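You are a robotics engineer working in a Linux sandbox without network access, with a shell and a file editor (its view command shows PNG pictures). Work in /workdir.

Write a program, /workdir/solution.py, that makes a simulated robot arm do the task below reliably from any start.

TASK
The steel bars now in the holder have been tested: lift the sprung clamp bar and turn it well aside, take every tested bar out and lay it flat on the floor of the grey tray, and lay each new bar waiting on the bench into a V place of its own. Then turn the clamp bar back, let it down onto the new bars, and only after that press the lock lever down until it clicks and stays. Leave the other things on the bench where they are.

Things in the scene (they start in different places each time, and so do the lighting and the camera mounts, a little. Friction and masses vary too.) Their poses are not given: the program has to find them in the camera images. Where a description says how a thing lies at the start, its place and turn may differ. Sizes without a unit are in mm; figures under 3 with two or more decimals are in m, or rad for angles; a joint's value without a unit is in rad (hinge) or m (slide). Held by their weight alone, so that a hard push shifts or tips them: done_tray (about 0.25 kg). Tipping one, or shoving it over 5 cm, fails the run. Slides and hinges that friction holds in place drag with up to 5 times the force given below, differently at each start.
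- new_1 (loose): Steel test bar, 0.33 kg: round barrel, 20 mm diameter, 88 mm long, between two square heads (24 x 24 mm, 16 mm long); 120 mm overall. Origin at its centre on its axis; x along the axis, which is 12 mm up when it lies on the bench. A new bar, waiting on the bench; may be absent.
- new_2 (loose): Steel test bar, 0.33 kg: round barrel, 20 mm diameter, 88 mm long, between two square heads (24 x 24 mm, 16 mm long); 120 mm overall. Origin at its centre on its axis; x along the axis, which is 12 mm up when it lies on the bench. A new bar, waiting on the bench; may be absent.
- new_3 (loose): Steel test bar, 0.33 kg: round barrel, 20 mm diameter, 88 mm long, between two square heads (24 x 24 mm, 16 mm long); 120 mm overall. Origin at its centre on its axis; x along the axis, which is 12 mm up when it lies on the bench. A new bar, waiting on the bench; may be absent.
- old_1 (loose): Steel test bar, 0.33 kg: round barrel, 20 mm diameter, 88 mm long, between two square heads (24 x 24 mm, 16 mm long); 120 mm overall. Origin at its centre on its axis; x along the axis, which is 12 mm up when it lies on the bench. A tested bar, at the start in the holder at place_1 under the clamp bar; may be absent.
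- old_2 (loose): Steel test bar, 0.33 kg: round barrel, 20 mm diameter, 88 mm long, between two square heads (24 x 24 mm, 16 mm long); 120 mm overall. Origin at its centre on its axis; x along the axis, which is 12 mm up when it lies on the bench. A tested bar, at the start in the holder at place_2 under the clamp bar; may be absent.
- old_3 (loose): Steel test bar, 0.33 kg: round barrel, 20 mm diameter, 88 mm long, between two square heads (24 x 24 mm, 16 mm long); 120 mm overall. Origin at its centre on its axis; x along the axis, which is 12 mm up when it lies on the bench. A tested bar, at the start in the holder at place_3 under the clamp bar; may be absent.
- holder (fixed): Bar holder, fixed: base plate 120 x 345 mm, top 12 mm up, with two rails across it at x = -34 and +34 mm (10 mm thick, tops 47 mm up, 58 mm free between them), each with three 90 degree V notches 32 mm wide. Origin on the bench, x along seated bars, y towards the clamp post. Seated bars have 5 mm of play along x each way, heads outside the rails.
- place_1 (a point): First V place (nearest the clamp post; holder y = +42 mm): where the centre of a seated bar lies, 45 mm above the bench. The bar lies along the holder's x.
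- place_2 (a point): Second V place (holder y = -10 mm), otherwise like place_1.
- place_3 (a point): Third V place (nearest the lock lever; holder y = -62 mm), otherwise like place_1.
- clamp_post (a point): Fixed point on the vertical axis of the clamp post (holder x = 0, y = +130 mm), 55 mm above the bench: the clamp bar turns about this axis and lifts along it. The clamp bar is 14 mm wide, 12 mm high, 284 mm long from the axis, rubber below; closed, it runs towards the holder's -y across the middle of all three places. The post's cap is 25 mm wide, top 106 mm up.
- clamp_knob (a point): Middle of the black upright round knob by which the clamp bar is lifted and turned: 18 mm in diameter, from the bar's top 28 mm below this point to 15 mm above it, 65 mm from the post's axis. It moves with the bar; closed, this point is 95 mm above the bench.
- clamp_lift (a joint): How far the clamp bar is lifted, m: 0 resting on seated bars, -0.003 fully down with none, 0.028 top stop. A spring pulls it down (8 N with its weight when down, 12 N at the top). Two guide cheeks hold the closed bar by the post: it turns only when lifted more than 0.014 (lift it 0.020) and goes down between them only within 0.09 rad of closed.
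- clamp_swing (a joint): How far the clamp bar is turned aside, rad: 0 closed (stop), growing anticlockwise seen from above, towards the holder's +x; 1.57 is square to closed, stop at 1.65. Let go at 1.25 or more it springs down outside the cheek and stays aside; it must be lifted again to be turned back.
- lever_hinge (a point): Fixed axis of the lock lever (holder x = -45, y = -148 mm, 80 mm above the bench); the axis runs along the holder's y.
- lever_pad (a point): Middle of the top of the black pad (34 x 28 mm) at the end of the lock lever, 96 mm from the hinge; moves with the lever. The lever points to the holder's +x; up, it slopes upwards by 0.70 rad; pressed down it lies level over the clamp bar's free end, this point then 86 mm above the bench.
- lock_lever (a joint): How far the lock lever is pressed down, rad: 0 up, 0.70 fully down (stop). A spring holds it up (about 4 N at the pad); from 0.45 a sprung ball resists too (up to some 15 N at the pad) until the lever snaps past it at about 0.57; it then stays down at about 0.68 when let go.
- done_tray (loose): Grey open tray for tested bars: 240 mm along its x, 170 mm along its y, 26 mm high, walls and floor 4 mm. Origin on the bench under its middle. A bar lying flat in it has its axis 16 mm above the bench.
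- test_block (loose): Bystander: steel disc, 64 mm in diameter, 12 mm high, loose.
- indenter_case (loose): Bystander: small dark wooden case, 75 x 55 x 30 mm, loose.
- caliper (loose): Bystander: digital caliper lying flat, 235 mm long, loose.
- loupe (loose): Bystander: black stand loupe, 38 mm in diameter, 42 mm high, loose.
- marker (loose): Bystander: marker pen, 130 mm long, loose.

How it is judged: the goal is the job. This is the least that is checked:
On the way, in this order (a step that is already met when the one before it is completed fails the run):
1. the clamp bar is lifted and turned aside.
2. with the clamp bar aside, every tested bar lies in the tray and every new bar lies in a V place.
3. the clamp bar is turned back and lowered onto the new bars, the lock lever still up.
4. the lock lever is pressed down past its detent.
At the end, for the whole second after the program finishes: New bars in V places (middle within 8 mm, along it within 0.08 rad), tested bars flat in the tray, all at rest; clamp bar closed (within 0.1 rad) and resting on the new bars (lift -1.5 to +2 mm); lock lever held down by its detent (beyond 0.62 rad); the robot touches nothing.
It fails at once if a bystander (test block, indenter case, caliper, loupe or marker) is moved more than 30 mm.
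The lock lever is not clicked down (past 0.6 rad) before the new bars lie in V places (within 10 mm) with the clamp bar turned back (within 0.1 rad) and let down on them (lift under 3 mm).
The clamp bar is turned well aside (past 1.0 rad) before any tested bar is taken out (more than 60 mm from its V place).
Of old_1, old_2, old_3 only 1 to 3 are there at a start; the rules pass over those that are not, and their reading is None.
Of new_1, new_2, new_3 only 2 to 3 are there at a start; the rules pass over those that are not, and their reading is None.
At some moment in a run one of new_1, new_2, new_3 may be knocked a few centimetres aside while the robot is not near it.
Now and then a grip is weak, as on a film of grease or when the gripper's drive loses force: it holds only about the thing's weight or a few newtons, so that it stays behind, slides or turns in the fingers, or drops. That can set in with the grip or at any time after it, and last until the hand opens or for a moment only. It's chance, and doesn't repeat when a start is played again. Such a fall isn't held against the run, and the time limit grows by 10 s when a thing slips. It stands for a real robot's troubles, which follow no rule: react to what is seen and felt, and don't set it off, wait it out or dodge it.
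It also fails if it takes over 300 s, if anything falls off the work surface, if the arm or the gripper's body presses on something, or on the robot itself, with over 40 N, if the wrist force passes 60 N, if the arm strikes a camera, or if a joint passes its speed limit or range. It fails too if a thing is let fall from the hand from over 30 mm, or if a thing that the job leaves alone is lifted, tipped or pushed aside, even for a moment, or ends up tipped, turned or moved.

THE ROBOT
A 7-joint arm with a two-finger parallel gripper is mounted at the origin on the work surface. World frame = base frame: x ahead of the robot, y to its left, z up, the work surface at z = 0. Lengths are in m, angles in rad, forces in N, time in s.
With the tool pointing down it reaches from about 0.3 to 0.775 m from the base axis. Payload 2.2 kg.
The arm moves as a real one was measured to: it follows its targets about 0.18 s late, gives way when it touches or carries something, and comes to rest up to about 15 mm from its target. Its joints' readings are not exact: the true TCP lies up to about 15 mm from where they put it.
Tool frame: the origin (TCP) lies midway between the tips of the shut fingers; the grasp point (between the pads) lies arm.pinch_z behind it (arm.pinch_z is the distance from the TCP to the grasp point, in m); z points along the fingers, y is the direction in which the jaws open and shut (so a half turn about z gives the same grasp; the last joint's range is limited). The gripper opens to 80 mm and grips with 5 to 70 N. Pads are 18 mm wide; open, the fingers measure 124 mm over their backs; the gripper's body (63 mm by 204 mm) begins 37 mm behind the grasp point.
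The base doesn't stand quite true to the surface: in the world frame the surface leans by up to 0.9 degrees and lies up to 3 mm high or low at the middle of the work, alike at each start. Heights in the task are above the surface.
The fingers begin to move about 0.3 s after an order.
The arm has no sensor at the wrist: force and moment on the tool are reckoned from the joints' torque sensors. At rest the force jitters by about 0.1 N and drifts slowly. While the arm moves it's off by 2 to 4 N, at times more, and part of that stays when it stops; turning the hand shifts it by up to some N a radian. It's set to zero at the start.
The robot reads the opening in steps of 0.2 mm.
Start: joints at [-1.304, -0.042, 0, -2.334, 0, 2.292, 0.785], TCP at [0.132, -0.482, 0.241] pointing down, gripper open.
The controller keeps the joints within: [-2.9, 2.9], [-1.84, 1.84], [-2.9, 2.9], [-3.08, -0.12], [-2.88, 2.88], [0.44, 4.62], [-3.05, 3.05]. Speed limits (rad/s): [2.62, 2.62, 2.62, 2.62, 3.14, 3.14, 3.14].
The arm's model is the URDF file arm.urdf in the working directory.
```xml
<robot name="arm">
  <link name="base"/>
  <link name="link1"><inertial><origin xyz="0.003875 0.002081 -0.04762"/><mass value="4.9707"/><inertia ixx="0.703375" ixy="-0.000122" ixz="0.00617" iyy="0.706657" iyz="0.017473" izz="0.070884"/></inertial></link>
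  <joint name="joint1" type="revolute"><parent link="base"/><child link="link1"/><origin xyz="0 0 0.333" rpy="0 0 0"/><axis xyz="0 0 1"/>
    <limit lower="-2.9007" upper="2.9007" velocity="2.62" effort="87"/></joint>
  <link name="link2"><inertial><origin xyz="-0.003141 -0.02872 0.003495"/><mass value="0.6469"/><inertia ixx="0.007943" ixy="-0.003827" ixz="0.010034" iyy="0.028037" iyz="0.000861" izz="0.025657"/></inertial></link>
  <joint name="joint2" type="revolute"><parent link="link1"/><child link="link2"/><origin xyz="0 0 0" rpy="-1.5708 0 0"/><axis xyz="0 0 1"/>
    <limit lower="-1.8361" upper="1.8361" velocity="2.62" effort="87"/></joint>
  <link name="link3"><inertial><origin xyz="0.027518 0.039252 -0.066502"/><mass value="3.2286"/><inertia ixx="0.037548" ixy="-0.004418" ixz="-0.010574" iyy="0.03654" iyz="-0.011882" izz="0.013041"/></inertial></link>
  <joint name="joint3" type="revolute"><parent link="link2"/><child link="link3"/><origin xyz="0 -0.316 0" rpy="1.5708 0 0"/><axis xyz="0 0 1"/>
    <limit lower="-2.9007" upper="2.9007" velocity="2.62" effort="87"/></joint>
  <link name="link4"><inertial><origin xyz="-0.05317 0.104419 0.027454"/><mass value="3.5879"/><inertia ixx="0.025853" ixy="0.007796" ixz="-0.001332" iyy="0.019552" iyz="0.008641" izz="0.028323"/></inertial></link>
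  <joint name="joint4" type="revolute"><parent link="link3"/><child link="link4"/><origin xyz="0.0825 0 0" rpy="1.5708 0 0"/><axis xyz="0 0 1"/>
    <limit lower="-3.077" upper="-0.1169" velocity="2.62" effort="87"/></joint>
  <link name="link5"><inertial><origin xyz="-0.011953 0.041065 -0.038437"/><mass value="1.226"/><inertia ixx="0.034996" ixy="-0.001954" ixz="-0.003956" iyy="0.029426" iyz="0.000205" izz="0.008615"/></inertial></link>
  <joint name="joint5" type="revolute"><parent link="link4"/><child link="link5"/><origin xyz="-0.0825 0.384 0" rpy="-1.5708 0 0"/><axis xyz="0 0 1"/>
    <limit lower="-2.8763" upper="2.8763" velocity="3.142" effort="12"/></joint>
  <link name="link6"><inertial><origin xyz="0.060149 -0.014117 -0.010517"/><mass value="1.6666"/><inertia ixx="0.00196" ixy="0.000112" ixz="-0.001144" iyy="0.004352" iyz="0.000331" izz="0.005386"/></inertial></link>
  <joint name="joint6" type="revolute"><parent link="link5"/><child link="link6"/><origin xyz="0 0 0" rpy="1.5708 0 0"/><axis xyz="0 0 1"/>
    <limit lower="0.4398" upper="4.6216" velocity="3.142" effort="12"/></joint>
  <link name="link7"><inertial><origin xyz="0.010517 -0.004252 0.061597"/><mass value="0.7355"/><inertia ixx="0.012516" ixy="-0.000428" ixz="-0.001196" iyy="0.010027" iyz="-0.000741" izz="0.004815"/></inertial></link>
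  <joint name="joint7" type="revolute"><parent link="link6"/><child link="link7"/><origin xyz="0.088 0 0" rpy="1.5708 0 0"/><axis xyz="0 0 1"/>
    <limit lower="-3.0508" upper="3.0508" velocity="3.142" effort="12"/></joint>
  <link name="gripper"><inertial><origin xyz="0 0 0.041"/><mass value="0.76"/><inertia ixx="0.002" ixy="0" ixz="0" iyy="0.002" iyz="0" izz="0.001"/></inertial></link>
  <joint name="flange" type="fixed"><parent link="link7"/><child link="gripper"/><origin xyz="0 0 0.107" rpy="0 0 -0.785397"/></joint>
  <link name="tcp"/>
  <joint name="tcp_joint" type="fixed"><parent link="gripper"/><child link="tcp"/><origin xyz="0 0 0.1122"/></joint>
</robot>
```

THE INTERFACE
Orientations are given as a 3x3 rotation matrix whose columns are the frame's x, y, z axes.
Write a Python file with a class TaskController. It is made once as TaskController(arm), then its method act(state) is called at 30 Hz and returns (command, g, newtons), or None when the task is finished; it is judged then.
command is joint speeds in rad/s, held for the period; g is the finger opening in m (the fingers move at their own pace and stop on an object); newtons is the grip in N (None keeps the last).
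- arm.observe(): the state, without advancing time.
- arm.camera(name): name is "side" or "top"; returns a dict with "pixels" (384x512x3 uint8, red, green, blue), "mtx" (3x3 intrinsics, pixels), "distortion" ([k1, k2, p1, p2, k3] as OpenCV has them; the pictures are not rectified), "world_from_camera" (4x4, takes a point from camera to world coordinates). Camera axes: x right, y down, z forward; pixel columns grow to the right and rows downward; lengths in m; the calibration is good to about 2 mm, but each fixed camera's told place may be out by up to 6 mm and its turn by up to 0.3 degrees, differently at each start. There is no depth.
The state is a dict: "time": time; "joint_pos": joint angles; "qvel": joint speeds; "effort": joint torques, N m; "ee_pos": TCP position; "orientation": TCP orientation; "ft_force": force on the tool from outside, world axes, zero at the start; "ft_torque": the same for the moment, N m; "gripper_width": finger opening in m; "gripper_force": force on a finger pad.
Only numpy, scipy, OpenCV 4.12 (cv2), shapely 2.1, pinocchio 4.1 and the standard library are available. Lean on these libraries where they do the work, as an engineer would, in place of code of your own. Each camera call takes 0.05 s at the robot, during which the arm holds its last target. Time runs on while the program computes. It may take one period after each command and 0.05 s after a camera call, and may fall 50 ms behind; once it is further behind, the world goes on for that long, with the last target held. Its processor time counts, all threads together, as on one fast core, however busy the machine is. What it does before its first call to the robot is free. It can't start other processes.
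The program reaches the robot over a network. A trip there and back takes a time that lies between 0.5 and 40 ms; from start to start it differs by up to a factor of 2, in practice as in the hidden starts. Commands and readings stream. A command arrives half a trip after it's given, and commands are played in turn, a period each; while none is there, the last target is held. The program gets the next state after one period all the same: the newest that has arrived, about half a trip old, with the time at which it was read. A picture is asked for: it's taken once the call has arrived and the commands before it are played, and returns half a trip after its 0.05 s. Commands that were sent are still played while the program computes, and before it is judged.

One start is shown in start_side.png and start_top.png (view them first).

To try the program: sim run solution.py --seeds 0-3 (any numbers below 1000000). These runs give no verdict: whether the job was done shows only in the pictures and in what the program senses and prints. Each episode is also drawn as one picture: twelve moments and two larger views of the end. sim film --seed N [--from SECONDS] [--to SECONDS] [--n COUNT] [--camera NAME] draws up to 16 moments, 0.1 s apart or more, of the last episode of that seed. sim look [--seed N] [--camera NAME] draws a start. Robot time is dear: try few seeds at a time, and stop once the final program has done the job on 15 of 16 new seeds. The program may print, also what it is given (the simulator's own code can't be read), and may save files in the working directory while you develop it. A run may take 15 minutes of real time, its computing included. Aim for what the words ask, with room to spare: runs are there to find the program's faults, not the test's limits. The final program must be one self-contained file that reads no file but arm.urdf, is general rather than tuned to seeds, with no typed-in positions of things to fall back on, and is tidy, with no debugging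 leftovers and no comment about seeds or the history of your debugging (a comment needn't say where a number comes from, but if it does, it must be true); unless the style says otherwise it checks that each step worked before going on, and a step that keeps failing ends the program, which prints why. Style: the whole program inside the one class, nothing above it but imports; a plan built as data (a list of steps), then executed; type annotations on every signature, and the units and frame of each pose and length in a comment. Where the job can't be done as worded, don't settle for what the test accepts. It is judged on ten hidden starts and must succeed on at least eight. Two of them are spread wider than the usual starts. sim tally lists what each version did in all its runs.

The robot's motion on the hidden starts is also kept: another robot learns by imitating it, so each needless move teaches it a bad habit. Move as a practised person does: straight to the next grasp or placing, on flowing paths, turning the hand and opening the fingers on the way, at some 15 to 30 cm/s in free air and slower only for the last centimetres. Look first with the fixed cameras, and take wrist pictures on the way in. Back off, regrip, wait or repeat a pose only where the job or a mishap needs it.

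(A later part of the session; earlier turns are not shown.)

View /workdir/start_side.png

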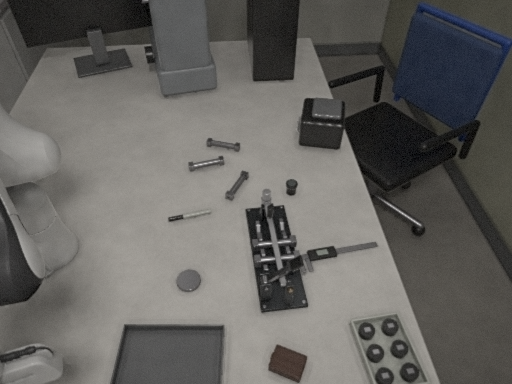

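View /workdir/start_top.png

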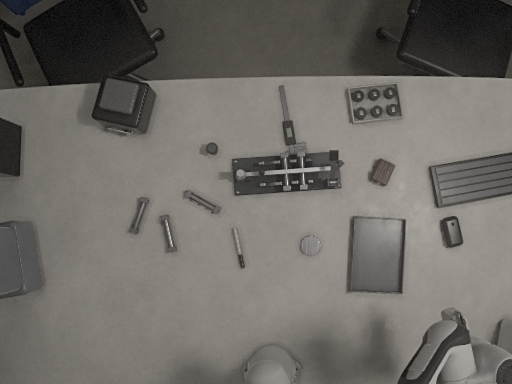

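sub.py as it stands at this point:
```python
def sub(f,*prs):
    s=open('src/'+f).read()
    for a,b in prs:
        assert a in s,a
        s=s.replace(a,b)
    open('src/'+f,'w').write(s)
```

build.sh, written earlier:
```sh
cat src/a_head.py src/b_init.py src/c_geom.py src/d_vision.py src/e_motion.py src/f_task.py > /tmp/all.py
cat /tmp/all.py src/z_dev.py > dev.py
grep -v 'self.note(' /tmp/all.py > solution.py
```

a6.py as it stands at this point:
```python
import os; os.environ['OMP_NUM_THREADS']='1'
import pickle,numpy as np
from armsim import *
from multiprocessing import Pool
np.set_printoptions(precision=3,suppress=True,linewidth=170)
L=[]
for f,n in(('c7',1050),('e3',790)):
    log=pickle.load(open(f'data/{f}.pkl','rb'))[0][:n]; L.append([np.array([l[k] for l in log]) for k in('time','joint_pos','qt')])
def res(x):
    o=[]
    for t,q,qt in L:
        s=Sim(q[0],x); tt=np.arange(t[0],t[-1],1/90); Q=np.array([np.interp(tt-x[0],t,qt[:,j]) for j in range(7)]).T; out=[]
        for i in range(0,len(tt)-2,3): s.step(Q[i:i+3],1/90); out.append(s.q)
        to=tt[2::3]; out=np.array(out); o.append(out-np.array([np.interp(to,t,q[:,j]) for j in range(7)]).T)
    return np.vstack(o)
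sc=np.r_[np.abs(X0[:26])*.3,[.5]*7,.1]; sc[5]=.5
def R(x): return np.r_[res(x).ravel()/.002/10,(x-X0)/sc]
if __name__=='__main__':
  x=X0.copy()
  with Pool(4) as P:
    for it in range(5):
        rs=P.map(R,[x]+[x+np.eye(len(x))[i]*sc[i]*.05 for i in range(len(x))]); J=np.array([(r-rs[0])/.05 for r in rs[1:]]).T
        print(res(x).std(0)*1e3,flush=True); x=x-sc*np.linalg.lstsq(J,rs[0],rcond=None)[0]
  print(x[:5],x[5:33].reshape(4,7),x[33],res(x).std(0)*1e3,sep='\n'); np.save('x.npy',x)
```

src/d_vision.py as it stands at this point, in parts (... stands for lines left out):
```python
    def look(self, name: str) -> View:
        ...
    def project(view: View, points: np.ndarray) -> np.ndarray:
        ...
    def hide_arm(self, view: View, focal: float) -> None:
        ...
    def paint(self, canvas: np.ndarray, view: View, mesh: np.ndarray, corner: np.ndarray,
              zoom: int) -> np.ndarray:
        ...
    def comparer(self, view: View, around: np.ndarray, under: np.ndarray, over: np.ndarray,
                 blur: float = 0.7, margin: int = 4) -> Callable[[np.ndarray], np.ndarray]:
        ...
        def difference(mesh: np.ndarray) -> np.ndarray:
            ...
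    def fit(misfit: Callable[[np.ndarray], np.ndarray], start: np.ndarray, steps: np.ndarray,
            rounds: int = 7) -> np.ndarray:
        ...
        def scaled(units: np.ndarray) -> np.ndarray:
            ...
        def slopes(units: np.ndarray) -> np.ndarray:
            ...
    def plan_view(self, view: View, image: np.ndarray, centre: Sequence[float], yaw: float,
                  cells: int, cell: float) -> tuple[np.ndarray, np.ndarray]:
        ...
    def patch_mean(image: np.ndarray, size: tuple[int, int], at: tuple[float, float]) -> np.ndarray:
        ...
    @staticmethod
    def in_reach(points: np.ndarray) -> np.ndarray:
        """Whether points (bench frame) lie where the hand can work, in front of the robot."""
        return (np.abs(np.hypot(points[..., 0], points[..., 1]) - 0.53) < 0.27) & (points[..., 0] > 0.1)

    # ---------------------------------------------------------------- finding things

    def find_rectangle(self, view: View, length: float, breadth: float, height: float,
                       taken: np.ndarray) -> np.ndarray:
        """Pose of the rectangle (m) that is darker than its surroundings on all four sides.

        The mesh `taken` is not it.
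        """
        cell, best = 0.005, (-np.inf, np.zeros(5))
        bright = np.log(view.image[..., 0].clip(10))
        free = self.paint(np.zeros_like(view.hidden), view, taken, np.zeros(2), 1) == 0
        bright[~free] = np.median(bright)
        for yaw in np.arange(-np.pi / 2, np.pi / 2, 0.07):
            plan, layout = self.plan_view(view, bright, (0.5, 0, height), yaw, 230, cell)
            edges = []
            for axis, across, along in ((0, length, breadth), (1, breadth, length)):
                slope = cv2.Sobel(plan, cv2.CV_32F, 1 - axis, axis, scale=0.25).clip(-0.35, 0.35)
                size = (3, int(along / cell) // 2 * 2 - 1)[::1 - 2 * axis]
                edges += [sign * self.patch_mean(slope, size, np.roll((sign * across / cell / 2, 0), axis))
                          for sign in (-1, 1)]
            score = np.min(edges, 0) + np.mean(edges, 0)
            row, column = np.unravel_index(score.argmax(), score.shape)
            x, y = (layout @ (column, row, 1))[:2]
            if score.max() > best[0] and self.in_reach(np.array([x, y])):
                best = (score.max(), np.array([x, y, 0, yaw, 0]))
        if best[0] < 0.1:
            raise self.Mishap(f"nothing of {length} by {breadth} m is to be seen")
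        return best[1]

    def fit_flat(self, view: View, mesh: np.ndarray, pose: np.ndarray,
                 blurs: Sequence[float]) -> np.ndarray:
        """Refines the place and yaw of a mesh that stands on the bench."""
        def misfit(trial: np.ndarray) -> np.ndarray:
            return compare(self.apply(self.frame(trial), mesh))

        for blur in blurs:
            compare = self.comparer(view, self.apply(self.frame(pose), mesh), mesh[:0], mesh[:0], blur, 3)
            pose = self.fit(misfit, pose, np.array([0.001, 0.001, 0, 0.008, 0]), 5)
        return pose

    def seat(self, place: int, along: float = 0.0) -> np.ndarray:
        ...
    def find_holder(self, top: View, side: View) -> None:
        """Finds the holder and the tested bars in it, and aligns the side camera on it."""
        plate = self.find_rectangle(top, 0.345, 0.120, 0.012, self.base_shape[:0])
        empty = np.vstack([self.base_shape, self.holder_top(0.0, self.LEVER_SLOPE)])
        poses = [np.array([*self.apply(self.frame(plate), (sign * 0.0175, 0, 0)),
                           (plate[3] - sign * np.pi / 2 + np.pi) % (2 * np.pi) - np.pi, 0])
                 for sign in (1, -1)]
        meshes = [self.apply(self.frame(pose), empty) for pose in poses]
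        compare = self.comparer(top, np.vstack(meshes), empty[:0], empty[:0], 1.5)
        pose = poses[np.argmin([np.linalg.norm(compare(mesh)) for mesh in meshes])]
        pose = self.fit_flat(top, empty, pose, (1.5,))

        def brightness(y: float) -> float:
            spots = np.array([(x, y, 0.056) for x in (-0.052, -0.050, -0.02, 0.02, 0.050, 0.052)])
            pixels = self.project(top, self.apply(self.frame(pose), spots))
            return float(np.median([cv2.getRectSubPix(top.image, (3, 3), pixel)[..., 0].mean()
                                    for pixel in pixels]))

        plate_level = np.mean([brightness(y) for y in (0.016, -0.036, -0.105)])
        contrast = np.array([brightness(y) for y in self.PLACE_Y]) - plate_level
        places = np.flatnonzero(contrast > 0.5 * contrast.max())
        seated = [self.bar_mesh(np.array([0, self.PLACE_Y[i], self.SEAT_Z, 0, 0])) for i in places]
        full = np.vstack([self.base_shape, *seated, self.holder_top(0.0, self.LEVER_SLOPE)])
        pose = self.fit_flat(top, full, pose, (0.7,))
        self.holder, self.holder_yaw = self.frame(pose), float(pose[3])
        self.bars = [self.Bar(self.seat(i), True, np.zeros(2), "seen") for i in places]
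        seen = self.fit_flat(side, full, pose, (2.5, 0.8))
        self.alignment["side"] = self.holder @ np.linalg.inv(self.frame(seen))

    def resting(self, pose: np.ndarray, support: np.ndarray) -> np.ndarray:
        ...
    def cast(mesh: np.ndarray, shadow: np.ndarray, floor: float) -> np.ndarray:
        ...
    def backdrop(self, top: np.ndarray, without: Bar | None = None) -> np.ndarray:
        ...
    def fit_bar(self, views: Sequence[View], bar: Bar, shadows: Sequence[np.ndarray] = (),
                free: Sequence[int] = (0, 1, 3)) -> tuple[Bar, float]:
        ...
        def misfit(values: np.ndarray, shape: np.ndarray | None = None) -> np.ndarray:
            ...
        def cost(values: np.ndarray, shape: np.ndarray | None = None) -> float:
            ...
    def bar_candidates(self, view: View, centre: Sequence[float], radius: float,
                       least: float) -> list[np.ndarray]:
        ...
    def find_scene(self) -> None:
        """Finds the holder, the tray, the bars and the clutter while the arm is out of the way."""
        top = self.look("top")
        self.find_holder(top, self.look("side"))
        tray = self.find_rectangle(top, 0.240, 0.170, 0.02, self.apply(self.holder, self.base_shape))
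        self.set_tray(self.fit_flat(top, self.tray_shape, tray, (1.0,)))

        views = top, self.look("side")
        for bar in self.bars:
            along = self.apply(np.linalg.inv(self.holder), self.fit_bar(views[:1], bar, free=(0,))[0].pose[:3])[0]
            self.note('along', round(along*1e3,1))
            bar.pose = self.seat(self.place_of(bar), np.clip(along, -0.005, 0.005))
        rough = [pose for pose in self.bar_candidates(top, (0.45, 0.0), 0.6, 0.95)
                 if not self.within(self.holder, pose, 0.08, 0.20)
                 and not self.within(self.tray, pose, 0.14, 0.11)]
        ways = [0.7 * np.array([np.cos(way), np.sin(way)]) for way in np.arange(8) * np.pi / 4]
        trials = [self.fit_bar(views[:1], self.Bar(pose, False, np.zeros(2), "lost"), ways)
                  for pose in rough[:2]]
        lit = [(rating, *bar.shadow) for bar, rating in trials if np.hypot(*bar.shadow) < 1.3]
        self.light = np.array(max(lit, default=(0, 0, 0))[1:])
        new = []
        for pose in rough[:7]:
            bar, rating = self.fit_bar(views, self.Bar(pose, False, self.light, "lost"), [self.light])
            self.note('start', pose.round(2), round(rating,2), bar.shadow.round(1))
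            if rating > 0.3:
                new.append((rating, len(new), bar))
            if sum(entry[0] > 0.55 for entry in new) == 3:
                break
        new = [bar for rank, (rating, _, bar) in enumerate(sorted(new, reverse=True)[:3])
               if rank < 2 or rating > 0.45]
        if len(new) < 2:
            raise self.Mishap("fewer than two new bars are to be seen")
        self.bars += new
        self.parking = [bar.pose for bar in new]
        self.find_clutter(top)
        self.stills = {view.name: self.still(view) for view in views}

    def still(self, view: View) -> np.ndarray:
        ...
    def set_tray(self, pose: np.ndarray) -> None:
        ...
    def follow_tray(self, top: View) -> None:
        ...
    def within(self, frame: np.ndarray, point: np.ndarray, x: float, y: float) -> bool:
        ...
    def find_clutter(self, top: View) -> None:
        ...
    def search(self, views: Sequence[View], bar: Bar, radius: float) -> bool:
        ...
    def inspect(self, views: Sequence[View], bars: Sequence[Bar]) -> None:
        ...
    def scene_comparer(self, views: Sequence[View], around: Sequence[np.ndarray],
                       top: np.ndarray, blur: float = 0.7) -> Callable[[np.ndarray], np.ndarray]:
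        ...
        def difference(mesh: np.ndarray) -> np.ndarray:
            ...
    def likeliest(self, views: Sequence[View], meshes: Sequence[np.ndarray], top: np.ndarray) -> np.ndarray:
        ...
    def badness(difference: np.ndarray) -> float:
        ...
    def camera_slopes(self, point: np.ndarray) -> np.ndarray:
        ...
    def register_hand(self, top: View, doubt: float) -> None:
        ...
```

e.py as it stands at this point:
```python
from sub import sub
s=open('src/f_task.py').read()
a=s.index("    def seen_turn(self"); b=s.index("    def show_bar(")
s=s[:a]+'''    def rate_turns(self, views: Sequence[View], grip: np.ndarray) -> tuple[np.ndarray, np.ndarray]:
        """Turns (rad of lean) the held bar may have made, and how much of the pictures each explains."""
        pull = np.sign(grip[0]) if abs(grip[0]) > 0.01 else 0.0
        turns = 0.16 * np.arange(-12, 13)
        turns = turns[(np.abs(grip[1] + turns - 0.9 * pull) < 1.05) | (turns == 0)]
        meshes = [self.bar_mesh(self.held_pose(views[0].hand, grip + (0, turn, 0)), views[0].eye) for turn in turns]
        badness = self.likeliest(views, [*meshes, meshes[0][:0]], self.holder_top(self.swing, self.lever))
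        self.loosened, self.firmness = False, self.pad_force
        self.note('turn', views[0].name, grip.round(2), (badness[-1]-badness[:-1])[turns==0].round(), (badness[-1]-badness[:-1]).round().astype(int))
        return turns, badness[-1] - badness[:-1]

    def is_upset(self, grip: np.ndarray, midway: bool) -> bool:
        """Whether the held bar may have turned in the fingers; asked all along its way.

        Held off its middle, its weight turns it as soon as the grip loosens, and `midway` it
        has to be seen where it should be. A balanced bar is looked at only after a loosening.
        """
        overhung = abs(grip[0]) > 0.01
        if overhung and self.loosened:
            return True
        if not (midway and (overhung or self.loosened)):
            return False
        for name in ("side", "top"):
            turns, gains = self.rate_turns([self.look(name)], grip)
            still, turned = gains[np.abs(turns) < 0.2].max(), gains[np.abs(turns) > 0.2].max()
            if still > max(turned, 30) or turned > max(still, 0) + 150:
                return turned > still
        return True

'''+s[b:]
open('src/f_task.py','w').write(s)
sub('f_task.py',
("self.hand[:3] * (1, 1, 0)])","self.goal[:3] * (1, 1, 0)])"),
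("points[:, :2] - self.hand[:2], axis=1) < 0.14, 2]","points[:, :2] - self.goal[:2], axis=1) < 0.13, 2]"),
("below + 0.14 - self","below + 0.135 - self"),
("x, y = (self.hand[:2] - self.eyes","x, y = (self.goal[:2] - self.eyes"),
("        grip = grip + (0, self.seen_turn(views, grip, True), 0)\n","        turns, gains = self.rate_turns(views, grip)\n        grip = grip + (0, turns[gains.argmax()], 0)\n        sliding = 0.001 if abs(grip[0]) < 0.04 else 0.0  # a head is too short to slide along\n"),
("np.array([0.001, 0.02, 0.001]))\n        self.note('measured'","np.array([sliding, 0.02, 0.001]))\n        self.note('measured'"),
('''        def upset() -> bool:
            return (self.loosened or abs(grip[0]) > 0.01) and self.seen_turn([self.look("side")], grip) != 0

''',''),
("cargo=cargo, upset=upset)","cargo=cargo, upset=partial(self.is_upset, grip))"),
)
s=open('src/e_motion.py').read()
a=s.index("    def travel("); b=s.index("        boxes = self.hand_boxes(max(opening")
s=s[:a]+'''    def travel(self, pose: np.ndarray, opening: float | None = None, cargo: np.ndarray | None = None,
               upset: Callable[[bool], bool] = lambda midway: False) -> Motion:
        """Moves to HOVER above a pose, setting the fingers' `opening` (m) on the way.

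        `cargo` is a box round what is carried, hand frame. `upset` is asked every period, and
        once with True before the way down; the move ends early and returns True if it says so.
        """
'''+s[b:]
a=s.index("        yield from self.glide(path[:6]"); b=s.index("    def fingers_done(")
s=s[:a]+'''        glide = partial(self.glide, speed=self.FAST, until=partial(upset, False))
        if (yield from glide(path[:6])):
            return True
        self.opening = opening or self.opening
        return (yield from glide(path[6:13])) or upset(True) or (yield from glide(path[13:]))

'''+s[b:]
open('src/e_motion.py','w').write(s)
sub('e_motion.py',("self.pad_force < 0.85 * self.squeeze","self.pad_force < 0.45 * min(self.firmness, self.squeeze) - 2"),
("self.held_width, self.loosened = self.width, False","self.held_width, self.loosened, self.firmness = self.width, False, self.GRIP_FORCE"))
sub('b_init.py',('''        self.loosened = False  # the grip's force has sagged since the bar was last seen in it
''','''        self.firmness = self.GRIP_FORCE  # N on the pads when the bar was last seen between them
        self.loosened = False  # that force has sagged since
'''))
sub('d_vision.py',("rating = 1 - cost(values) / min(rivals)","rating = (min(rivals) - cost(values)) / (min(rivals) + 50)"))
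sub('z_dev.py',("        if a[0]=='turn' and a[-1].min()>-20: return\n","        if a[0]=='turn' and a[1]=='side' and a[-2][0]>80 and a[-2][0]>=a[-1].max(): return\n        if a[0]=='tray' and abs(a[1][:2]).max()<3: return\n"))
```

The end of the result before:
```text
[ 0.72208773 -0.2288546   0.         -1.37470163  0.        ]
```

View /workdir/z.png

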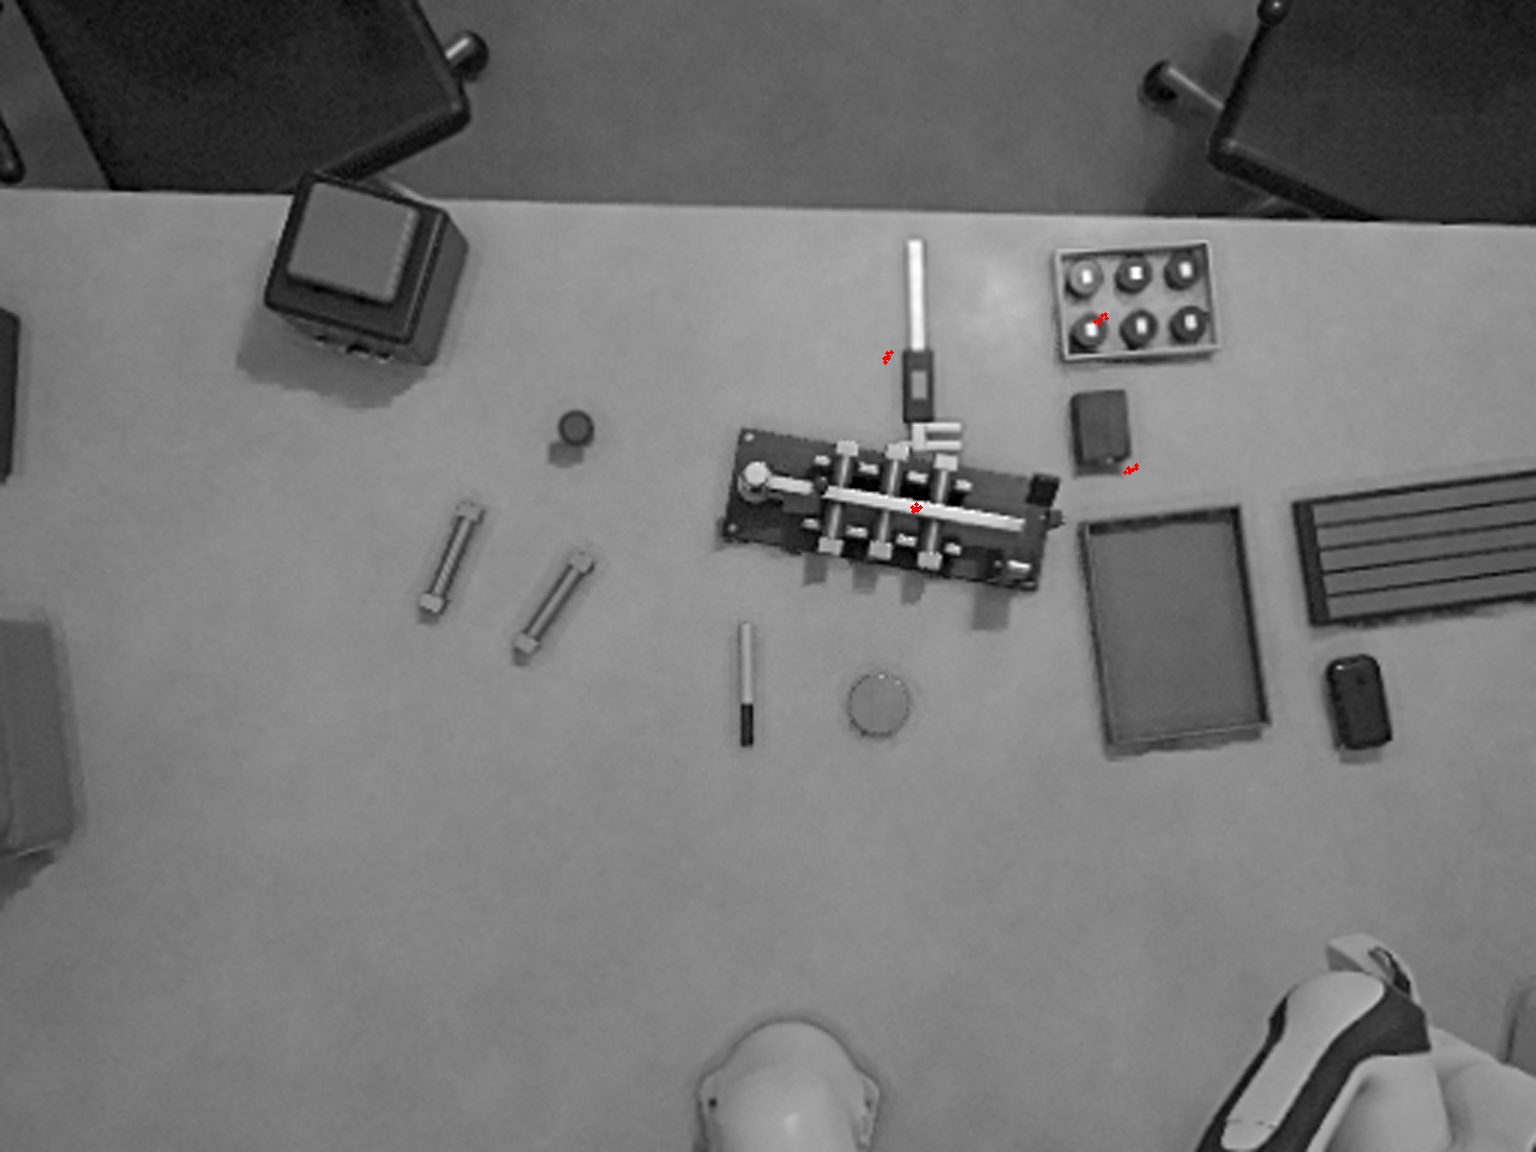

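```bash
cd /workdir && cat grab.py tv.py; ls data | head -30; nproc
```

```text
import numpy as np, pickle
class TaskController:
    def __init__(self, arm):
        d={}
        d['state']=arm.observe()
        for n in ('top','side'):
            d[n]=[arm.camera(n) for _ in range(4)]
        pickle.dump(d,open('data/new.pkl','wb'))
    def act(self,s): return None
import os; os.environ['OMP_NUM_THREADS']='1'; os.environ['OPENBLAS_NUM_THREADS']='1'
import time,pickle,sys,io,contextlib,cv2,numpy as np
from dev import Base
class A:
    pinch_z=.0088
    def __init__(s,d,k=0): s.d=d; s.k=k
    def camera(s,n): return s.d[n][s.k] if isinstance(s.d[n],list) else s.d[n]
    def observe(s): return s.d['state']
def one(s):
    c=Base(A(pickle.load(open(f'data/s{s}.pkl','rb')))); N=[]; c.note=lambda *a:a[0]=="start" and N.append('%.2f%s'%(a[2],'' if a[1][1]>.17 else '(%.2f,%.2f)'%tuple(a[1][:2]))); t=time.process_time(); c.find_scene(); t=time.process_time()-t
    top=c.look('top'); im=cv2.cvtColor(cv2.resize(top.image[...,0].clip(0,255).astype(np.uint8),None,fx=3,fy=3,interpolation=cv2.INTER_CUBIC),cv2.COLOR_GRAY2BGR)
    for p in c.clutter: cv2.circle(im,(c.project(top,p)*3+1).astype(int),1,(0,255,0) if p[2]<.02 else (255,0,0) if p[2]<.05 else (0,255,255),-1)
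    for b in c.bars:
        for k in(17,23): cv2.polylines(im,[(c.project(top,c.bar_mesh(b.pose)[k])*3+1).round().astype(np.int32)],1,(0,0,255))
    cv2.polylines(im,[(c.project(top,c.apply(c.tray,[(.12,.085,.026),(-.12,.085,.026),(-.12,-.085,.026),(.12,-.085,.026)]))*3+1).round().astype(np.int32)],1,(0,0,255))
    return f'{s} {t:.1f}s {c.light.round(1)} new {sum(not b.tested for b in c.bars)} {" ".join(N)}',im[200:1000,200:1400]
if __name__=='__main__':
  from multiprocessing import Pool
  R=Pool(4).map(one,range(16))
  for r in R: print(r[0])
  cv2.imwrite('z.png',np.vstack([np.hstack([R[i][1] for i in k]) for k in((8,12),(5,13))]))
c3.pkl
c7.pkl
c9.pkl
e13.pkl
e3.pkl
ex.pkl
first.pkl
old
r12.pkl
r13.pkl
r23.pkl
run_14991.pkl
run_25293.pkl
run_43324.pkl
run_43900.pkl
run_44017.pkl
run_44875.pkl
run_61321.pkl
run_75436.pkl
s0.pkl
s1.pkl
s10.pkl
s11.pkl
s12.pkl
s13.pkl
s14.pkl
s15.pkl
s2.pkl
s3.pkl
s4.pkl
4
```

```bash
cd /workdir && cat > grab.py <<'E'
import pickle
class TaskController:
    def __init__(self, arm):
        d={'state':arm.observe(),'top':arm.camera('top'),'side':arm.camera('side')}
        k=int(abs(d['top']['world_from_camera'][:3,3].sum())*1e8%1e7)
        pickle.dump(d,open('data/g%d.pkl'%k,'wb')); print(k)
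    def act(self,s): return None
E
time sim run grab.py --seeds 100-163 > grab.log; tail -4 grab.log; python - <<'E'
import re,os,pickle
t=open('grab.log').read()
for s,k in re.findall(r'seed (\d+): ran.*?printed:\s+(\d+)',t,re.S): os.rename(f'data/g{k}.pkl',f'data/s{s}.pkl')
for s,f in((20,'run_61321'),(21,'run_43900'),(22,'run_75436'),(23,'r23')):
    S=pickle.load(open(f'data/{f}.pkl','rb'))['shots']; pickle.dump(dict(state=S[0]['state'],top=S[0]['shot'],side=S[1]['shot']),open(f'data/s{s}.pkl','wb'))
E
ls data/s*.pkl | wc -l
```

```text
  peaks (forces smoothed over 0.04 s; joint_speed as a share of its limit): {'wrist_N': 0.07, 'joint_speed': 0.0}
  printed:
    5607130
64 run
84

real	1m14.984s
user	0m0.040s
sys	0m0.014s
```

```bash
cd /workdir && cat > e.py <<'E'
from sub import sub
s=open('src/d_vision.py').read()
a=s.index("    def find_rectangle("); b=s.index("    def fit_flat(")
s=s[:a]+'''    def find_rectangle(self, view: View, size: tuple[float, float], height: float, hollow: bool) -> np.ndarray:
        """Pose of a rectangle of `size` (m) at `height` (m), found by its four edges.

        It is darker than its surroundings or, if `hollow`, a rim round a plain floor.
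        """
        cell, cells = 0.005, 230
        length, breadth = (int(side / cell) // 2 * 2 - 1 for side in size)
        bright = np.log(view.image[..., 0].clip(10))
        grid = np.dstack([*np.meshgrid(np.arange(cells), np.arange(cells)), np.ones((cells, cells))])
        peaks = []
        for yaw in np.arange(-np.pi / 2, np.pi / 2, 0.07):
            plan, layout = self.plan_view(view, bright, (0.5, 0, height), yaw, cells, cell)
            slopes = [cv2.Sobel(plan, cv2.CV_32F, *order, scale=0.25).clip(-0.35, 0.35)
                      for order in ((1, 0), (0, 1))]
            edges = []
            for axis, sign in product((0, 1), (-1, 1)):
                step = np.abs(slopes[axis]) - np.abs(slopes[1 - axis]) if hollow else sign * slopes[axis]
                at = np.roll((sign * size[axis] / cell / 2, 0), axis)
                edges.append(self.patch_mean(step, ((3, breadth), (length, 3))[axis], at))
            score = np.min(edges, 0) + np.mean(edges, 0)
            if hollow:
                score -= 2 * cv2.blur(np.hypot(*slopes), (length - 10, breadth - 10))
            points = grid @ layout.T
            score[~self.in_reach(points)] = -1
            peaks.append((score.max(), *points.reshape(-1, 4)[score.argmax(), :2], 0, yaw, 0))
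        self.note('peaks', peaks)
        if max(peaks)[0] < 0.03:
            raise self.Mishap(f"nothing of {size[0]} by {size[1]} m is to be seen")
        return np.array(max(peaks)[1:])

'''+s[b:]
open('src/d_vision.py','w').write(s)
sub('d_vision.py',("self.find_rectangle(top, 0.345, 0.120, 0.012, self.base_shape[:0])","self.find_rectangle(top, (0.345, 0.120), 0.012, hollow=False)"),
("self.find_rectangle(top, 0.240, 0.170, 0.02, self.apply(self.holder, self.base_shape))","self.find_rectangle(top, (0.240, 0.170), 0.02, hollow=True)"))
sub('z_dev.py',("('STEP',","('peaks','STEP',"))
E
python e.py; sh build.sh; cat > tv.py <<'E'
import os; os.environ['OMP_NUM_THREADS']='1'; os.environ['OPENBLAS_NUM_THREADS']='1'
import time,pickle,sys,glob,cv2,numpy as np
from dev import Base
class A:
    pinch_z=.0088
    def __init__(s,d,k=0): s.d=d; s.k=k
    def camera(s,n): return s.d[n][s.k] if isinstance(s.d[n],list) else s.d[n]
    def observe(s): return s.d['state']
def one(s):
    c=Base(A(pickle.load(open(f'data/s{s}.pkl','rb')))); N=[]
    def note(*a):
        if a[0]=='start': N.append('%.2f%s'%(a[2],'' if a[1][1]>.17 else '(%.2f,%.2f)'%tuple(a[1][:2])))
        if a[0]=='peaks':
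            P=np.array(sorted(a[1],reverse=True)); o=P[(np.hypot(*(P[:,1:3]-P[0,1:3]).T)>.03)|(abs(np.sin(P[:,4]-P[0,4]))>.25)]
            N.append('[%.2f/%.2f]'%(P[0,0],o[0,0]))
    c.note=note; t=time.process_time()
    try: c.find_scene()
    except c.Mishap as e: N.append(str(e))
    t=time.process_time()-t
    top=c.look('top'); k=1.5; im=cv2.cvtColor(cv2.resize(top.image[...,0].clip(0,255).astype(np.uint8),None,fx=k,fy=k,interpolation=cv2.INTER_CUBIC),cv2.COLOR_GRAY2BGR)
    P=lambda p:[((c.project(top,np.array(p))+.5)*k-.5).round().astype(np.int32)]
    for b in c.bars: cv2.polylines(im,P(c.apply(c.frame(b.pose),[(-.066,-.018,0),(.066,-.018,0),(.066,.018,0),(-.066,.018,0)])),1,(0,0,255))
    cv2.polylines(im,P(c.apply(c.tray,[(.12,.085,.026),(-.12,.085,.026),(-.12,-.085,.026),(.12,-.085,.026)])),1,(0,255,0))
    cv2.polylines(im,P(c.apply(c.holder,[(.06,.155,.012),(0,.18,.012),(-.06,.155,.012),(-.06,-.19,.012),(.06,-.19,.012)])),1,(0,255,255))
    im=im[170:450,160:660].copy(); cv2.putText(im,str(s),(4,16),0,.6,(255,0,0),2)
    al=c.alignment['side']; 
    return f'{s} {t:.1f}s H{c.holder[:2,3].round(2)}{c.holder_yaw:.2f} T{c.tray_pose[[0,1,3]].round(2)} al{np.linalg.norm(c.apply(al,c.holder[:3,3])-c.holder[:3,3])*1e3:.0f} old {sum(b.tested for b in c.bars)} new {sum(not b.tested for b in c.bars)} {" ".join(N)}',im
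if __name__=='__main__':
  from multiprocessing import Pool
  S=sorted(int(f[6:-4]) for f in glob.glob('data/s[0-9]*.pkl')) if len(sys.argv)<2 else list(map(int,sys.argv[1:]))
  R=Pool(4).map(one,S)
  for r in R: print(r[0])
  I=[r[1] for r in R]; I+=[I[0]*0]*(-len(I)%4)
  rows=[np.hstack(I[i:i+4]) for i in range(0,len(I),4)]
  for n in range(0,len(rows),7): cv2.imwrite(f'sheet{n//7}.png',np.vstack(rows[n:n+7]))
E
python tv.py | cut -c1-175
```

```text
0 2.2s H[ 0.56 -0.06]-0.08 T[ 0.45 -0.37 -0.13] al8 old 2 new 2 [0.43/0.23] [0.39/0.10] 0.63 0.66 0.07(0.39,0.07) 0.03(0.79,-0.04)
1 1.9s H[ 0.46 -0.01]-0.09 T[ 0.41 -0.32  0.03] al15 old 2 new 3 [0.48/0.24] [0.37/0.08] 0.68 0.64 0.62
2 2.1s H[ 0.63 -0.03]-0.16 T[ 0.53 -0.35  0.01] al2 old 3 new 3 [0.41/0.27] [0.38/0.05] 0.58 0.72 0.66
3 2.3s H[ 0.49 -0.01]0.03 T[ 0.5  -0.4   0.03] al3 old 1 new 2 [0.50/0.23] [0.28/0.09] 0.60 0.58 0.14(0.33,0.00) 0.26(0.41,-0.57)
4 2.2s H[0.46 0.15]0.05 T[ 0.35 -0.24 -0.1 ] al3 old 3 new 2 [0.47/0.25] [0.35/0.08] 0.67 0.76 0.22(0.41,-0.56) 0.16(0.32,0.16)
5 2.1s H[ 0.55 -0.02]0.07 T[ 0.35 -0.43 -0.05] al1 old 3 new 2 [0.47/0.19] [0.39/0.12] 0.64 0.59 0.07(0.39,0.06) -0.01(0.79,-0.07)
6 2.3s H[ 0.58 -0.  ]0.06 T[ 0.52 -0.31  0.04] al7 old 3 new 2 [0.45/0.20] [0.42/0.06] 0.69 0.67 0.20(0.39,0.04) 0.22(0.42,-0.57)
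7 2.2s H[ 0.45 -0.07]-0.05 T[ 0.36 -0.37 -0.17] al3 old 1 new 3 [0.44/0.20] [0.36/0.08] 0.74 0.72 0.66
8 2.0s H[0.6  0.03]-0.18 T[ 0.46 -0.36  0.06] al7 old 2 new 2 [0.47/0.22] [0.33/0.07] 0.55 0.51 0.14(0.38,0.07)
9 2.2s H[ 0.6  -0.06]0.14 T[ 0.39 -0.27 -0.08] al12 old 1 new 3 [0.43/0.18] [0.34/0.08] 0.70 0.68 0.64
10 1.8s H[ 0.48 -0.08]-0.03 T[ 0.46 -0.4   0.02] al7 old 2 new 3 [0.44/0.21] [0.34/0.12] 0.66 0.71 0.73
11 2.1s H[ 0.43 -0.1 ]-0.19 T[ 0.4  -0.42  0.07] al8 old 2 new 2 [0.36/0.19] [0.36/0.04] 0.63 0.58 0.09(0.37,0.08)
12 2.5s H[0.61 0.  ]-0.13 T[ 0.38 -0.39  0.12] al6 old 3 new 3 [0.48/0.20] [0.38/0.05] 0.66 0.68 0.33(0.41,-0.56) 0.00(0.57,-0.54) 0.16(0.38,0.03) 0.57
13 2.1s H[ 0.58 -0.07]0.01 T[ 0.39 -0.43 -0.01] al10 old 1 new 3 [0.43/0.16] [0.43/0.07] 0.64 0.69 0.65
14 2.2s H[0.64 0.06]-0.19 T[ 0.5  -0.39  0.17] al12 old 3 new 3 [0.53/0.24] [0.37/0.07] 0.63 0.64 0.72
15 1.9s H[ 0.47 -0.03]-0.17 T[ 0.37 -0.35 -0.  ] al5 old 1 new 3 [0.46/0.19] [0.47/0.11] 0.63 0.63 0.67
20 2.2s H[0.59 0.01]0.14 T[ 0.49 -0.35 -0.19] al4 old 3 new 2 [0.46/0.20] [0.25/0.05] 0.59 0.65 0.09(0.45,0.08) 0.15(0.41,-0.58)
21 1.8s H[0.5 0. ]-0.14 T[ 0.48 -0.4  -0.06] al15 old 1 new 2 [0.47/0.21] [0.38/0.11] 0.68 0.69 0.16(0.36,0.09)
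22 2.1s H[0.62 0.05]0.06 T[ 0.54 -0.26 -0.03] al2 old 1 new 3 [0.42/0.23] [0.42/0.07] 0.72 0.68 0.68
23 2.3s H[ 0.62 -0.08]-0.16 T[ 0.49 -0.4   0.14] al8 old 3 new 2 [0.44/0.24] [0.37/0.09] 0.69 0.70 0.27(0.70,-0.30) 0.27(0.41,-0.57) 0.34(0.43,0.05) 0.04(0.56,-0.54)
100 1.9s H[0.5  0.07]-0.10 T[ 0.49 -0.26  0.1 ] al1 old 1 new 3 [0.45/0.19] [0.37/0.11] 0.68 0.66 0.61
101 3.0s H[0.54 0.03]0.05 T[ 0.45 -0.32 -0.06] al6 old 2 new 3 [0.49/0.20] [0.39/0.07] 0.63 0.61 0.55 0.31(0.79,0.02) 0.31(0.37,0.06) 0.30(0.42,-0.56)
102 2.6s H[0.59 0.06]-0.08 T[ 0.44 -0.29  0.13] al16 old 1 new 2 [0.47/0.19] [0.43/0.07] 0.65 0.69 -0.09(0.57,-0.53) 0.31(0.41,0.07)
103 2.4s H[ 0.55 -0.07]-0.17 T[ 0.45 -0.39  0.05] al8 old 3 new 2 [0.42/0.18] [0.36/0.06] 0.69 0.63 -0.03(0.40,0.07) 0.12(0.78,-0.10)
104 1.9s H[ 0.5  -0.06]-0.03 T[ 0.5  -0.37  0.05] al3 old 1 new 3 [0.48/0.21] [0.41/0.08] 0.72 0.72 0.72
105 1.7s H[ 0.52 -0.01]-0.17 T[ 0.49 -0.39  0.1 ] al17 old 1 new 2 [0.47/0.22] [0.39/0.10] 0.75 0.61 0.12(0.35,0.09) 0.34(0.42,-0.55)
106 1.8s H[0.47 0.05]0.01 T[ 0.4  -0.38 -0.16] al5 old 1 new 2 [0.42/0.21] [0.41/0.05] 0.69 0.71 0.07(0.32,-0.04) -0.04(0.77,0.01) 0.19(0.42,-0.56)
107 2.2s H[0.48 0.04]-0.13 T[ 0.48 -0.3  -0.13] al5 old 3 new 2 [0.48/0.21] [0.41/0.05] 0.65 0.65 0.25(0.42,-0.57) 0.15(0.79,-0.05) 0.05(0.56,-0.54) 0.33(0.73,-0.27)
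108 2.0s H[ 0.47 -0.02]-0.16 T[ 0.39 -0.38  0.16] al9 old 2 new 3 [0.46/0.20] [0.36/0.09] 0.66 0.66 0.60
109 1.8s H[0.43 0.02]0.13 T[ 0.45 -0.42 -0.08] al14 old 2 new 2 [0.49/0.21] [0.37/0.08] 0.63 0.70 0.09 0.15(0.41,-0.58)
110 2.3s H[ 0.46 -0.1 ]0.01 T[ 0.35 -0.41  0.07] al9 old 2 new 3 [0.41/0.19] [0.40/0.09] 0.61 0.59 0.50 0.25(0.37,0.09) -0.05(0.56,-0.55) 0.37(0.41,-0.56)
111 2.6s H[ 0.48 -0.01]0.06 T[ 0.44 -0.38 -0.12] al8 old 2 new 3 [0.50/0.21] [0.36/0.07] 0.64 0.69 0.39(0.42,-0.57) -0.02(0.76,-0.06) 0.18(0.34,0.06) 0.46(0.68,-0.25)
112 2.3s H[0.5  0.13]-0.19 T[ 0.31 -0.39 -0.17] al12 old 3 new 3 [0.46/0.22] [0.31/0.07] 0.70 0.74 0.49(0.77,0.05) 0.42(0.41,-0.56)
113 1.8s H[ 0.61 -0.08]0.04 T[ 0.36 -0.36  0.12] al9 old 1 new 3 [0.40/0.19] [0.39/0.08] 0.67 0.69 0.68
114 1.9s H[ 0.48 -0.05]0.13 T[ 0.44 -0.4  -0.15] al12 old 2 new 2 [0.42/0.19] [0.33/0.08] 0.64 0.72 0.09(0.26,0.16) 0.24(0.41,-0.57)
115 1.9s H[0.49 0.11]-0.03 T[ 0.32 -0.28 -0.05] al9 old 2 new 3 [0.43/0.22] [0.36/0.08] 0.72 0.67 0.67
116 2.1s H[ 0.47 -0.08]-0.18 T[ 0.33 -0.4  -0.14] al9 old 2 new 3 [0.37/0.16] [0.38/0.09] 0.73 0.71 0.68
117 2.2s H[ 0.66 -0.06]-0.12 T[ 0.32 -0.41 -0.18] al8 old 1 new 2 [0.44/0.28] [0.38/0.08] 0.67 0.73 0.22(0.41,-0.56) 0.12(0.42,0.06)
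118 2.7s H[ 0.53 -0.02]0.04 T[ 0.37 -0.32 -0.12] al10 old 2 new 3 [0.47/0.22] [0.37/0.08] 0.64 0.61 -0.01(0.79,0.01) 0.14(0.36,0.09) 0.47(0.71,-0.26) 0.17(0.41,-0.56)
119 2.3s H[0.52 0.03]0.06 T[ 0.4  -0.34  0.15] al3 old 2 new 2 [0.47/0.23] [0.36/0.05] 0.64 0.62 0.12(0.75,0.03)
120 2.7s H[ 0.54 -0.08]0.07 T[ 0.49 -0.41  0.11] al6 old 2 new 2 [0.40/0.18] [0.29/0.10] 0.61 0.60 0.11(0.79,-0.08) 0.05(0.36,0.04) 0.16(0.42,-0.58)
121 1.8s H[ 0.61 -0.  ]0.14 T[ 0.34 -0.35 -0.03] al9 old 1 new 2 [0.49/0.22] [0.34/0.07] 0.71 0.71 0.13(0.47,0.03)
122 1.9s H[ 0.47 -0.01]-0.05 T[ 0.34 -0.38 -0.07] al11 old 3 new 2 [0.42/0.18] [0.34/0.09] 0.69 0.71 0.33(0.30,0.14) 0.38(0.40,-0.56)
123 2.0s H[ 0.59 -0.01]-0.04 T[ 0.36 -0.29 -0.18] al9 old 3 new 3 [0.46/0.21] [0.39/0.09] 0.70 0.71 0.66
124 1.6s H[0.58 0.09]-0.14 T[ 0.56 -0.26 -0.1 ] al16 old 3 new 3 [0.50/0.17] [0.41/0.05] 0.71 0.69 0.71
125 1.9s H[0.61 0.04]0.04 T[ 0.43 -0.3  -0.14] al5 old 2 new 3 [0.39/0.17] [0.34/0.09] 0.71 0.69 0.70
126 2.0s H[ 0.58 -0.02]0.20 T[ 0.39 -0.43  0.13] al3 old 2 new 2 [0.47/0.22] [0.37/0.07] 0.69 0.62 0.04(0.38,0.06)
127 1.8s H[ 0.47 -0.02]0.16 T[ 0.46 -0.34  0.08] al2 old 3 new 2 [0.41/0.21] [0.36/0.09] 0.65 0.58 0.21(0.32,0.04)
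128 1.9s H[ 0.59 -0.03]0.16 T[ 0.37 -0.35  0.19] al7 old 1 new 2 [0.45/0.22] [0.33/0.03] 0.71 0.52 0.16(0.39,0.07)
129 2.0s H[ 0.62 -0.25]-3.00 T[ 0.34 -0.26 -0.14] al3 old 1 new 2 [0.29/0.29] [0.36/0.04] 0.50 0.50 0.40 0.13(0.45,-0.03) 0.30(0.41,-0.57)
130 2.1s H[ 0.62 -0.02]-0.03 T[ 0.47 -0.37 -0.17] al12 old 3 new 2 [0.45/0.20] [0.34/0.05] 0.68 0.71 0.08(0.37,0.11) 0.01(0.57,-0.53)
131 2.3s H[0.58 0.15]-0.16 T[ 0.52 -0.28 -0.08] al4 old 3 new 2 [0.49/0.26] [0.37/0.03] 0.63 0.69 0.36(0.71,-0.27) 0.15(0.38,0.08)
132 2.7s H[0.63 0.13]0.15 T[ 0.47 -0.38 -0.03] al11 old 1 new 3 [0.37/0.22] [0.46/0.04] 0.68 0.66 0.11(0.36,0.03) 0.45(0.69,-0.32) 0.24(0.42,-0.56)
133 2.3s H[0.54 0.02]-0.00 T[ 0.46 -0.3  -0.03] al13 old 2 new 3 [0.45/0.19] [0.39/0.07] 0.58 0.60 0.59
134 1.7s H[ 0.45 -0.06]-0.17 T[ 0.41 -0.42 -0.12] al7 old 2 new 3 [0.43/0.22] [0.41/0.05] 0.72 0.73 0.73
135 2.0s H[ 0.6  -0.09]-0.17 T[ 0.58 -0.41 -0.08] al11 old 3 new 3 [0.43/0.19] [0.39/0.05] 0.63 0.64 0.49 0.07(0.38,0.10) 0.46(0.41,-0.57)
136 1.6s H[ 0.47 -0.12]-0.05 T[ 0.39 -0.45  0.12] al4 old 1 new 3 [0.33/0.18] [0.36/0.07] 0.67 0.69 0.68
137 1.8s H[0.58 0.01]-0.07 T[ 0.51 -0.37  0.14] al12 old 1 new 3 [0.50/0.23] [0.36/0.08] 0.65 0.63 0.71
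138 1.7s H[0.57 0.15]-0.07 T[ 0.41 -0.39  0.19] al5 old 3 new 2 [0.44/0.18] [0.25/0.08] 0.67 0.71 0.16(0.39,0.07) 0.28(0.41,-0.56)
139 1.7s H[ 0.57 -0.06]-0.17 T[ 0.37 -0.42  0.19] al8 old 3 new 3 [0.47/0.23] [0.32/0.06] 0.70 0.65 0.74
140 1.6s H[0.6  0.08]-0.12 T[ 0.37 -0.41 -0.15] al6 old 2 new 2 [0.43/0.23] [0.35/0.09] 0.70 0.71 0.21(0.47,0.16)
141 1.9s H[ 0.5  -0.05]-0.18 T[ 0.43 -0.37 -0.08] al7 old 3 new 3 [0.47/0.26] [0.39/0.06] 0.65 0.66 0.67
142 2.4s H[ 0.57 -0.09]-0.03 T[ 0.51 -0.4  -0.11] al2 old 2 new 3 [0.36/0.22] [0.40/0.05] 0.64 0.60 0.59
143 2.2s H[0.58 0.03]-0.03 T[ 0.45 -0.3  -0.2 ] al14 old 2 new 2 [0.41/0.17] [0.36/0.08] 0.71 0.65 0.03(0.57,-0.55) 0.07(0.37,0.12)
144 1.5s H[0.42 0.02]0.10 T[ 0.52 -0.28  0.04] al12 old 3 new 3 [0.40/0.18] [0.28/0.05] 0.72 0.71 0.70
145 1.9s H[ 0.58 -0.11]0.09 T[ 0.35 -0.31  0.01] al4 old 2 new 3 [0.36/0.20] [0.41/0.10] 0.72 0.65 0.67
146 2.4s H[ 0.5  -0.04]-0.09 T[ 0.43 -0.39 -0.19] al11 old 3 new 3 [0.38/0.23] [0.32/0.10] 0.65 0.68 0.66
147 2.4s H[ 0.49 -0.01]-0.02 T[ 0.37 -0.34  0.12] al5 old 2 new 3 [0.50/0.19] [0.46/0.07] 0.64 0.65 0.65
148 1.7s H[ 0.62 -0.01]-0.07 T[ 0.44 -0.38 -0.1 ] al2 old 3 new 3 [0.51/0.22] [0.40/0.07] 0.64 0.74 0.70
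149 2.3s H[ 0.46 -0.05]0.10 T[ 0.54 -0.4   0.1 ] al6 old 1 new 2 [0.48/0.22] [0.38/0.06] 0.70 0.69 -0.10(0.56,-0.55) 0.41(0.79,-0.04) 0.31(0.41,-0.56)
150 1.8s H[ 0.6  -0.04]-0.07 T[ 0.38 -0.41  0.11] al1 old 1 new 3 [0.49/0.20] [0.35/0.06] 0.72 0.72 0.68
151 1.6s H[ 0.45 -0.08]-0.01 T[ 0.33 -0.4  -0.13] al9 old 3 new 3 [0.39/0.26] [0.41/0.08] 0.67 0.70 0.60
152 1.9s H[0.59 0.03]0.01 T[ 0.41 -0.28 -0.08] al13 old 2 new 3 [0.53/0.21] [0.36/0.06] 0.66 0.68 0.66
153 2.0s H[0.52 0.1 ]-0.16 T[ 0.44 -0.37  0.06] al9 old 3 new 2 [0.38/0.17] [0.29/0.04] 0.70 0.63 0.04(0.76,-0.00) 0.17(0.38,0.12)
154 2.2s H[0.51 0.02]0.17 T[ 0.47 -0.29  0.19] al18 old 2 new 2 [0.47/0.20] [0.35/0.13] 0.58 0.42 0.31(0.76,-0.01) 0.28(0.35,0.04) 0.10(0.55,-0.53) 0.28(0.41,-0.56) 0.39(0.65,
155 1.5s H[0.49 0.09]0.06 T[ 0.57 -0.41 -0.02] al0 old 3 new 3 [0.45/0.20] [0.41/0.05] 0.68 0.56 0.68
156 2.0s H[ 0.54 -0.02]-0.17 T[ 0.43 -0.39  0.06] al8 old 3 new 3 [0.46/0.20] [0.41/0.04] 0.65 0.68 0.05(0.57,-0.56) 0.09(0.37,0.07) 0.46(0.42,-0.57) 0.31(0.70,-0.21)
157 2.2s H[0.61 0.06]-0.12 T[ 0.4  -0.37 -0.05] al7 old 1 new 3 [0.48/0.18] [0.49/0.06] 0.73 0.67 0.64
158 2.1s H[ 0.59 -0.05]0.01 T[ 0.37 -0.38 -0.01] al10 old 3 new 3 [0.43/0.15] [0.43/0.07] 0.71 0.60 0.70
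159 2.1s H[0.49 0.08]-0.11 T[ 0.48 -0.34  0.06] al3 old 2 new 3 [0.49/0.25] [0.35/0.08] 0.73 0.57 0.70
160 2.7s H[ 0.44 -0.08]-0.08 T[ 0.53 -0.39  0.02] al13 old 2 new 2 [0.36/0.18] [0.44/0.07] 0.73 0.66 0.20(0.41,-0.57) 0.23(0.42,0.17) 0.42(0.67,-0.13)
161 1.9s H[ 0.57 -0.07]-0.09 T[ 0.33 -0.35  0.02] al3 old 1 new 2 [0.47/0.24] [0.34/0.08] 0.69 0.63 0.03(0.37,0.06) 0.24(0.41,-0.56)
162 1.6s H[ 0.51 -0.01]0.13 T[ 0.39 -0.36  0.18] al3 old 1 new 2 [0.50/0.20] [0.39/0.05] 0.65 0.66 0.11(0.36,0.03) 0.18(0.41,-0.56)
163 1.7s H[0.47 0.  ]-0.17 T[ 0.37 -0.34 -0.04] al3 old 1 new 2 [0.50/0.23] [0.38/0.07] 0.67 0.68 0.20(0.34,0.03) 0.44(0.70,-0.32) 0.26(0.42,-0.56)
```

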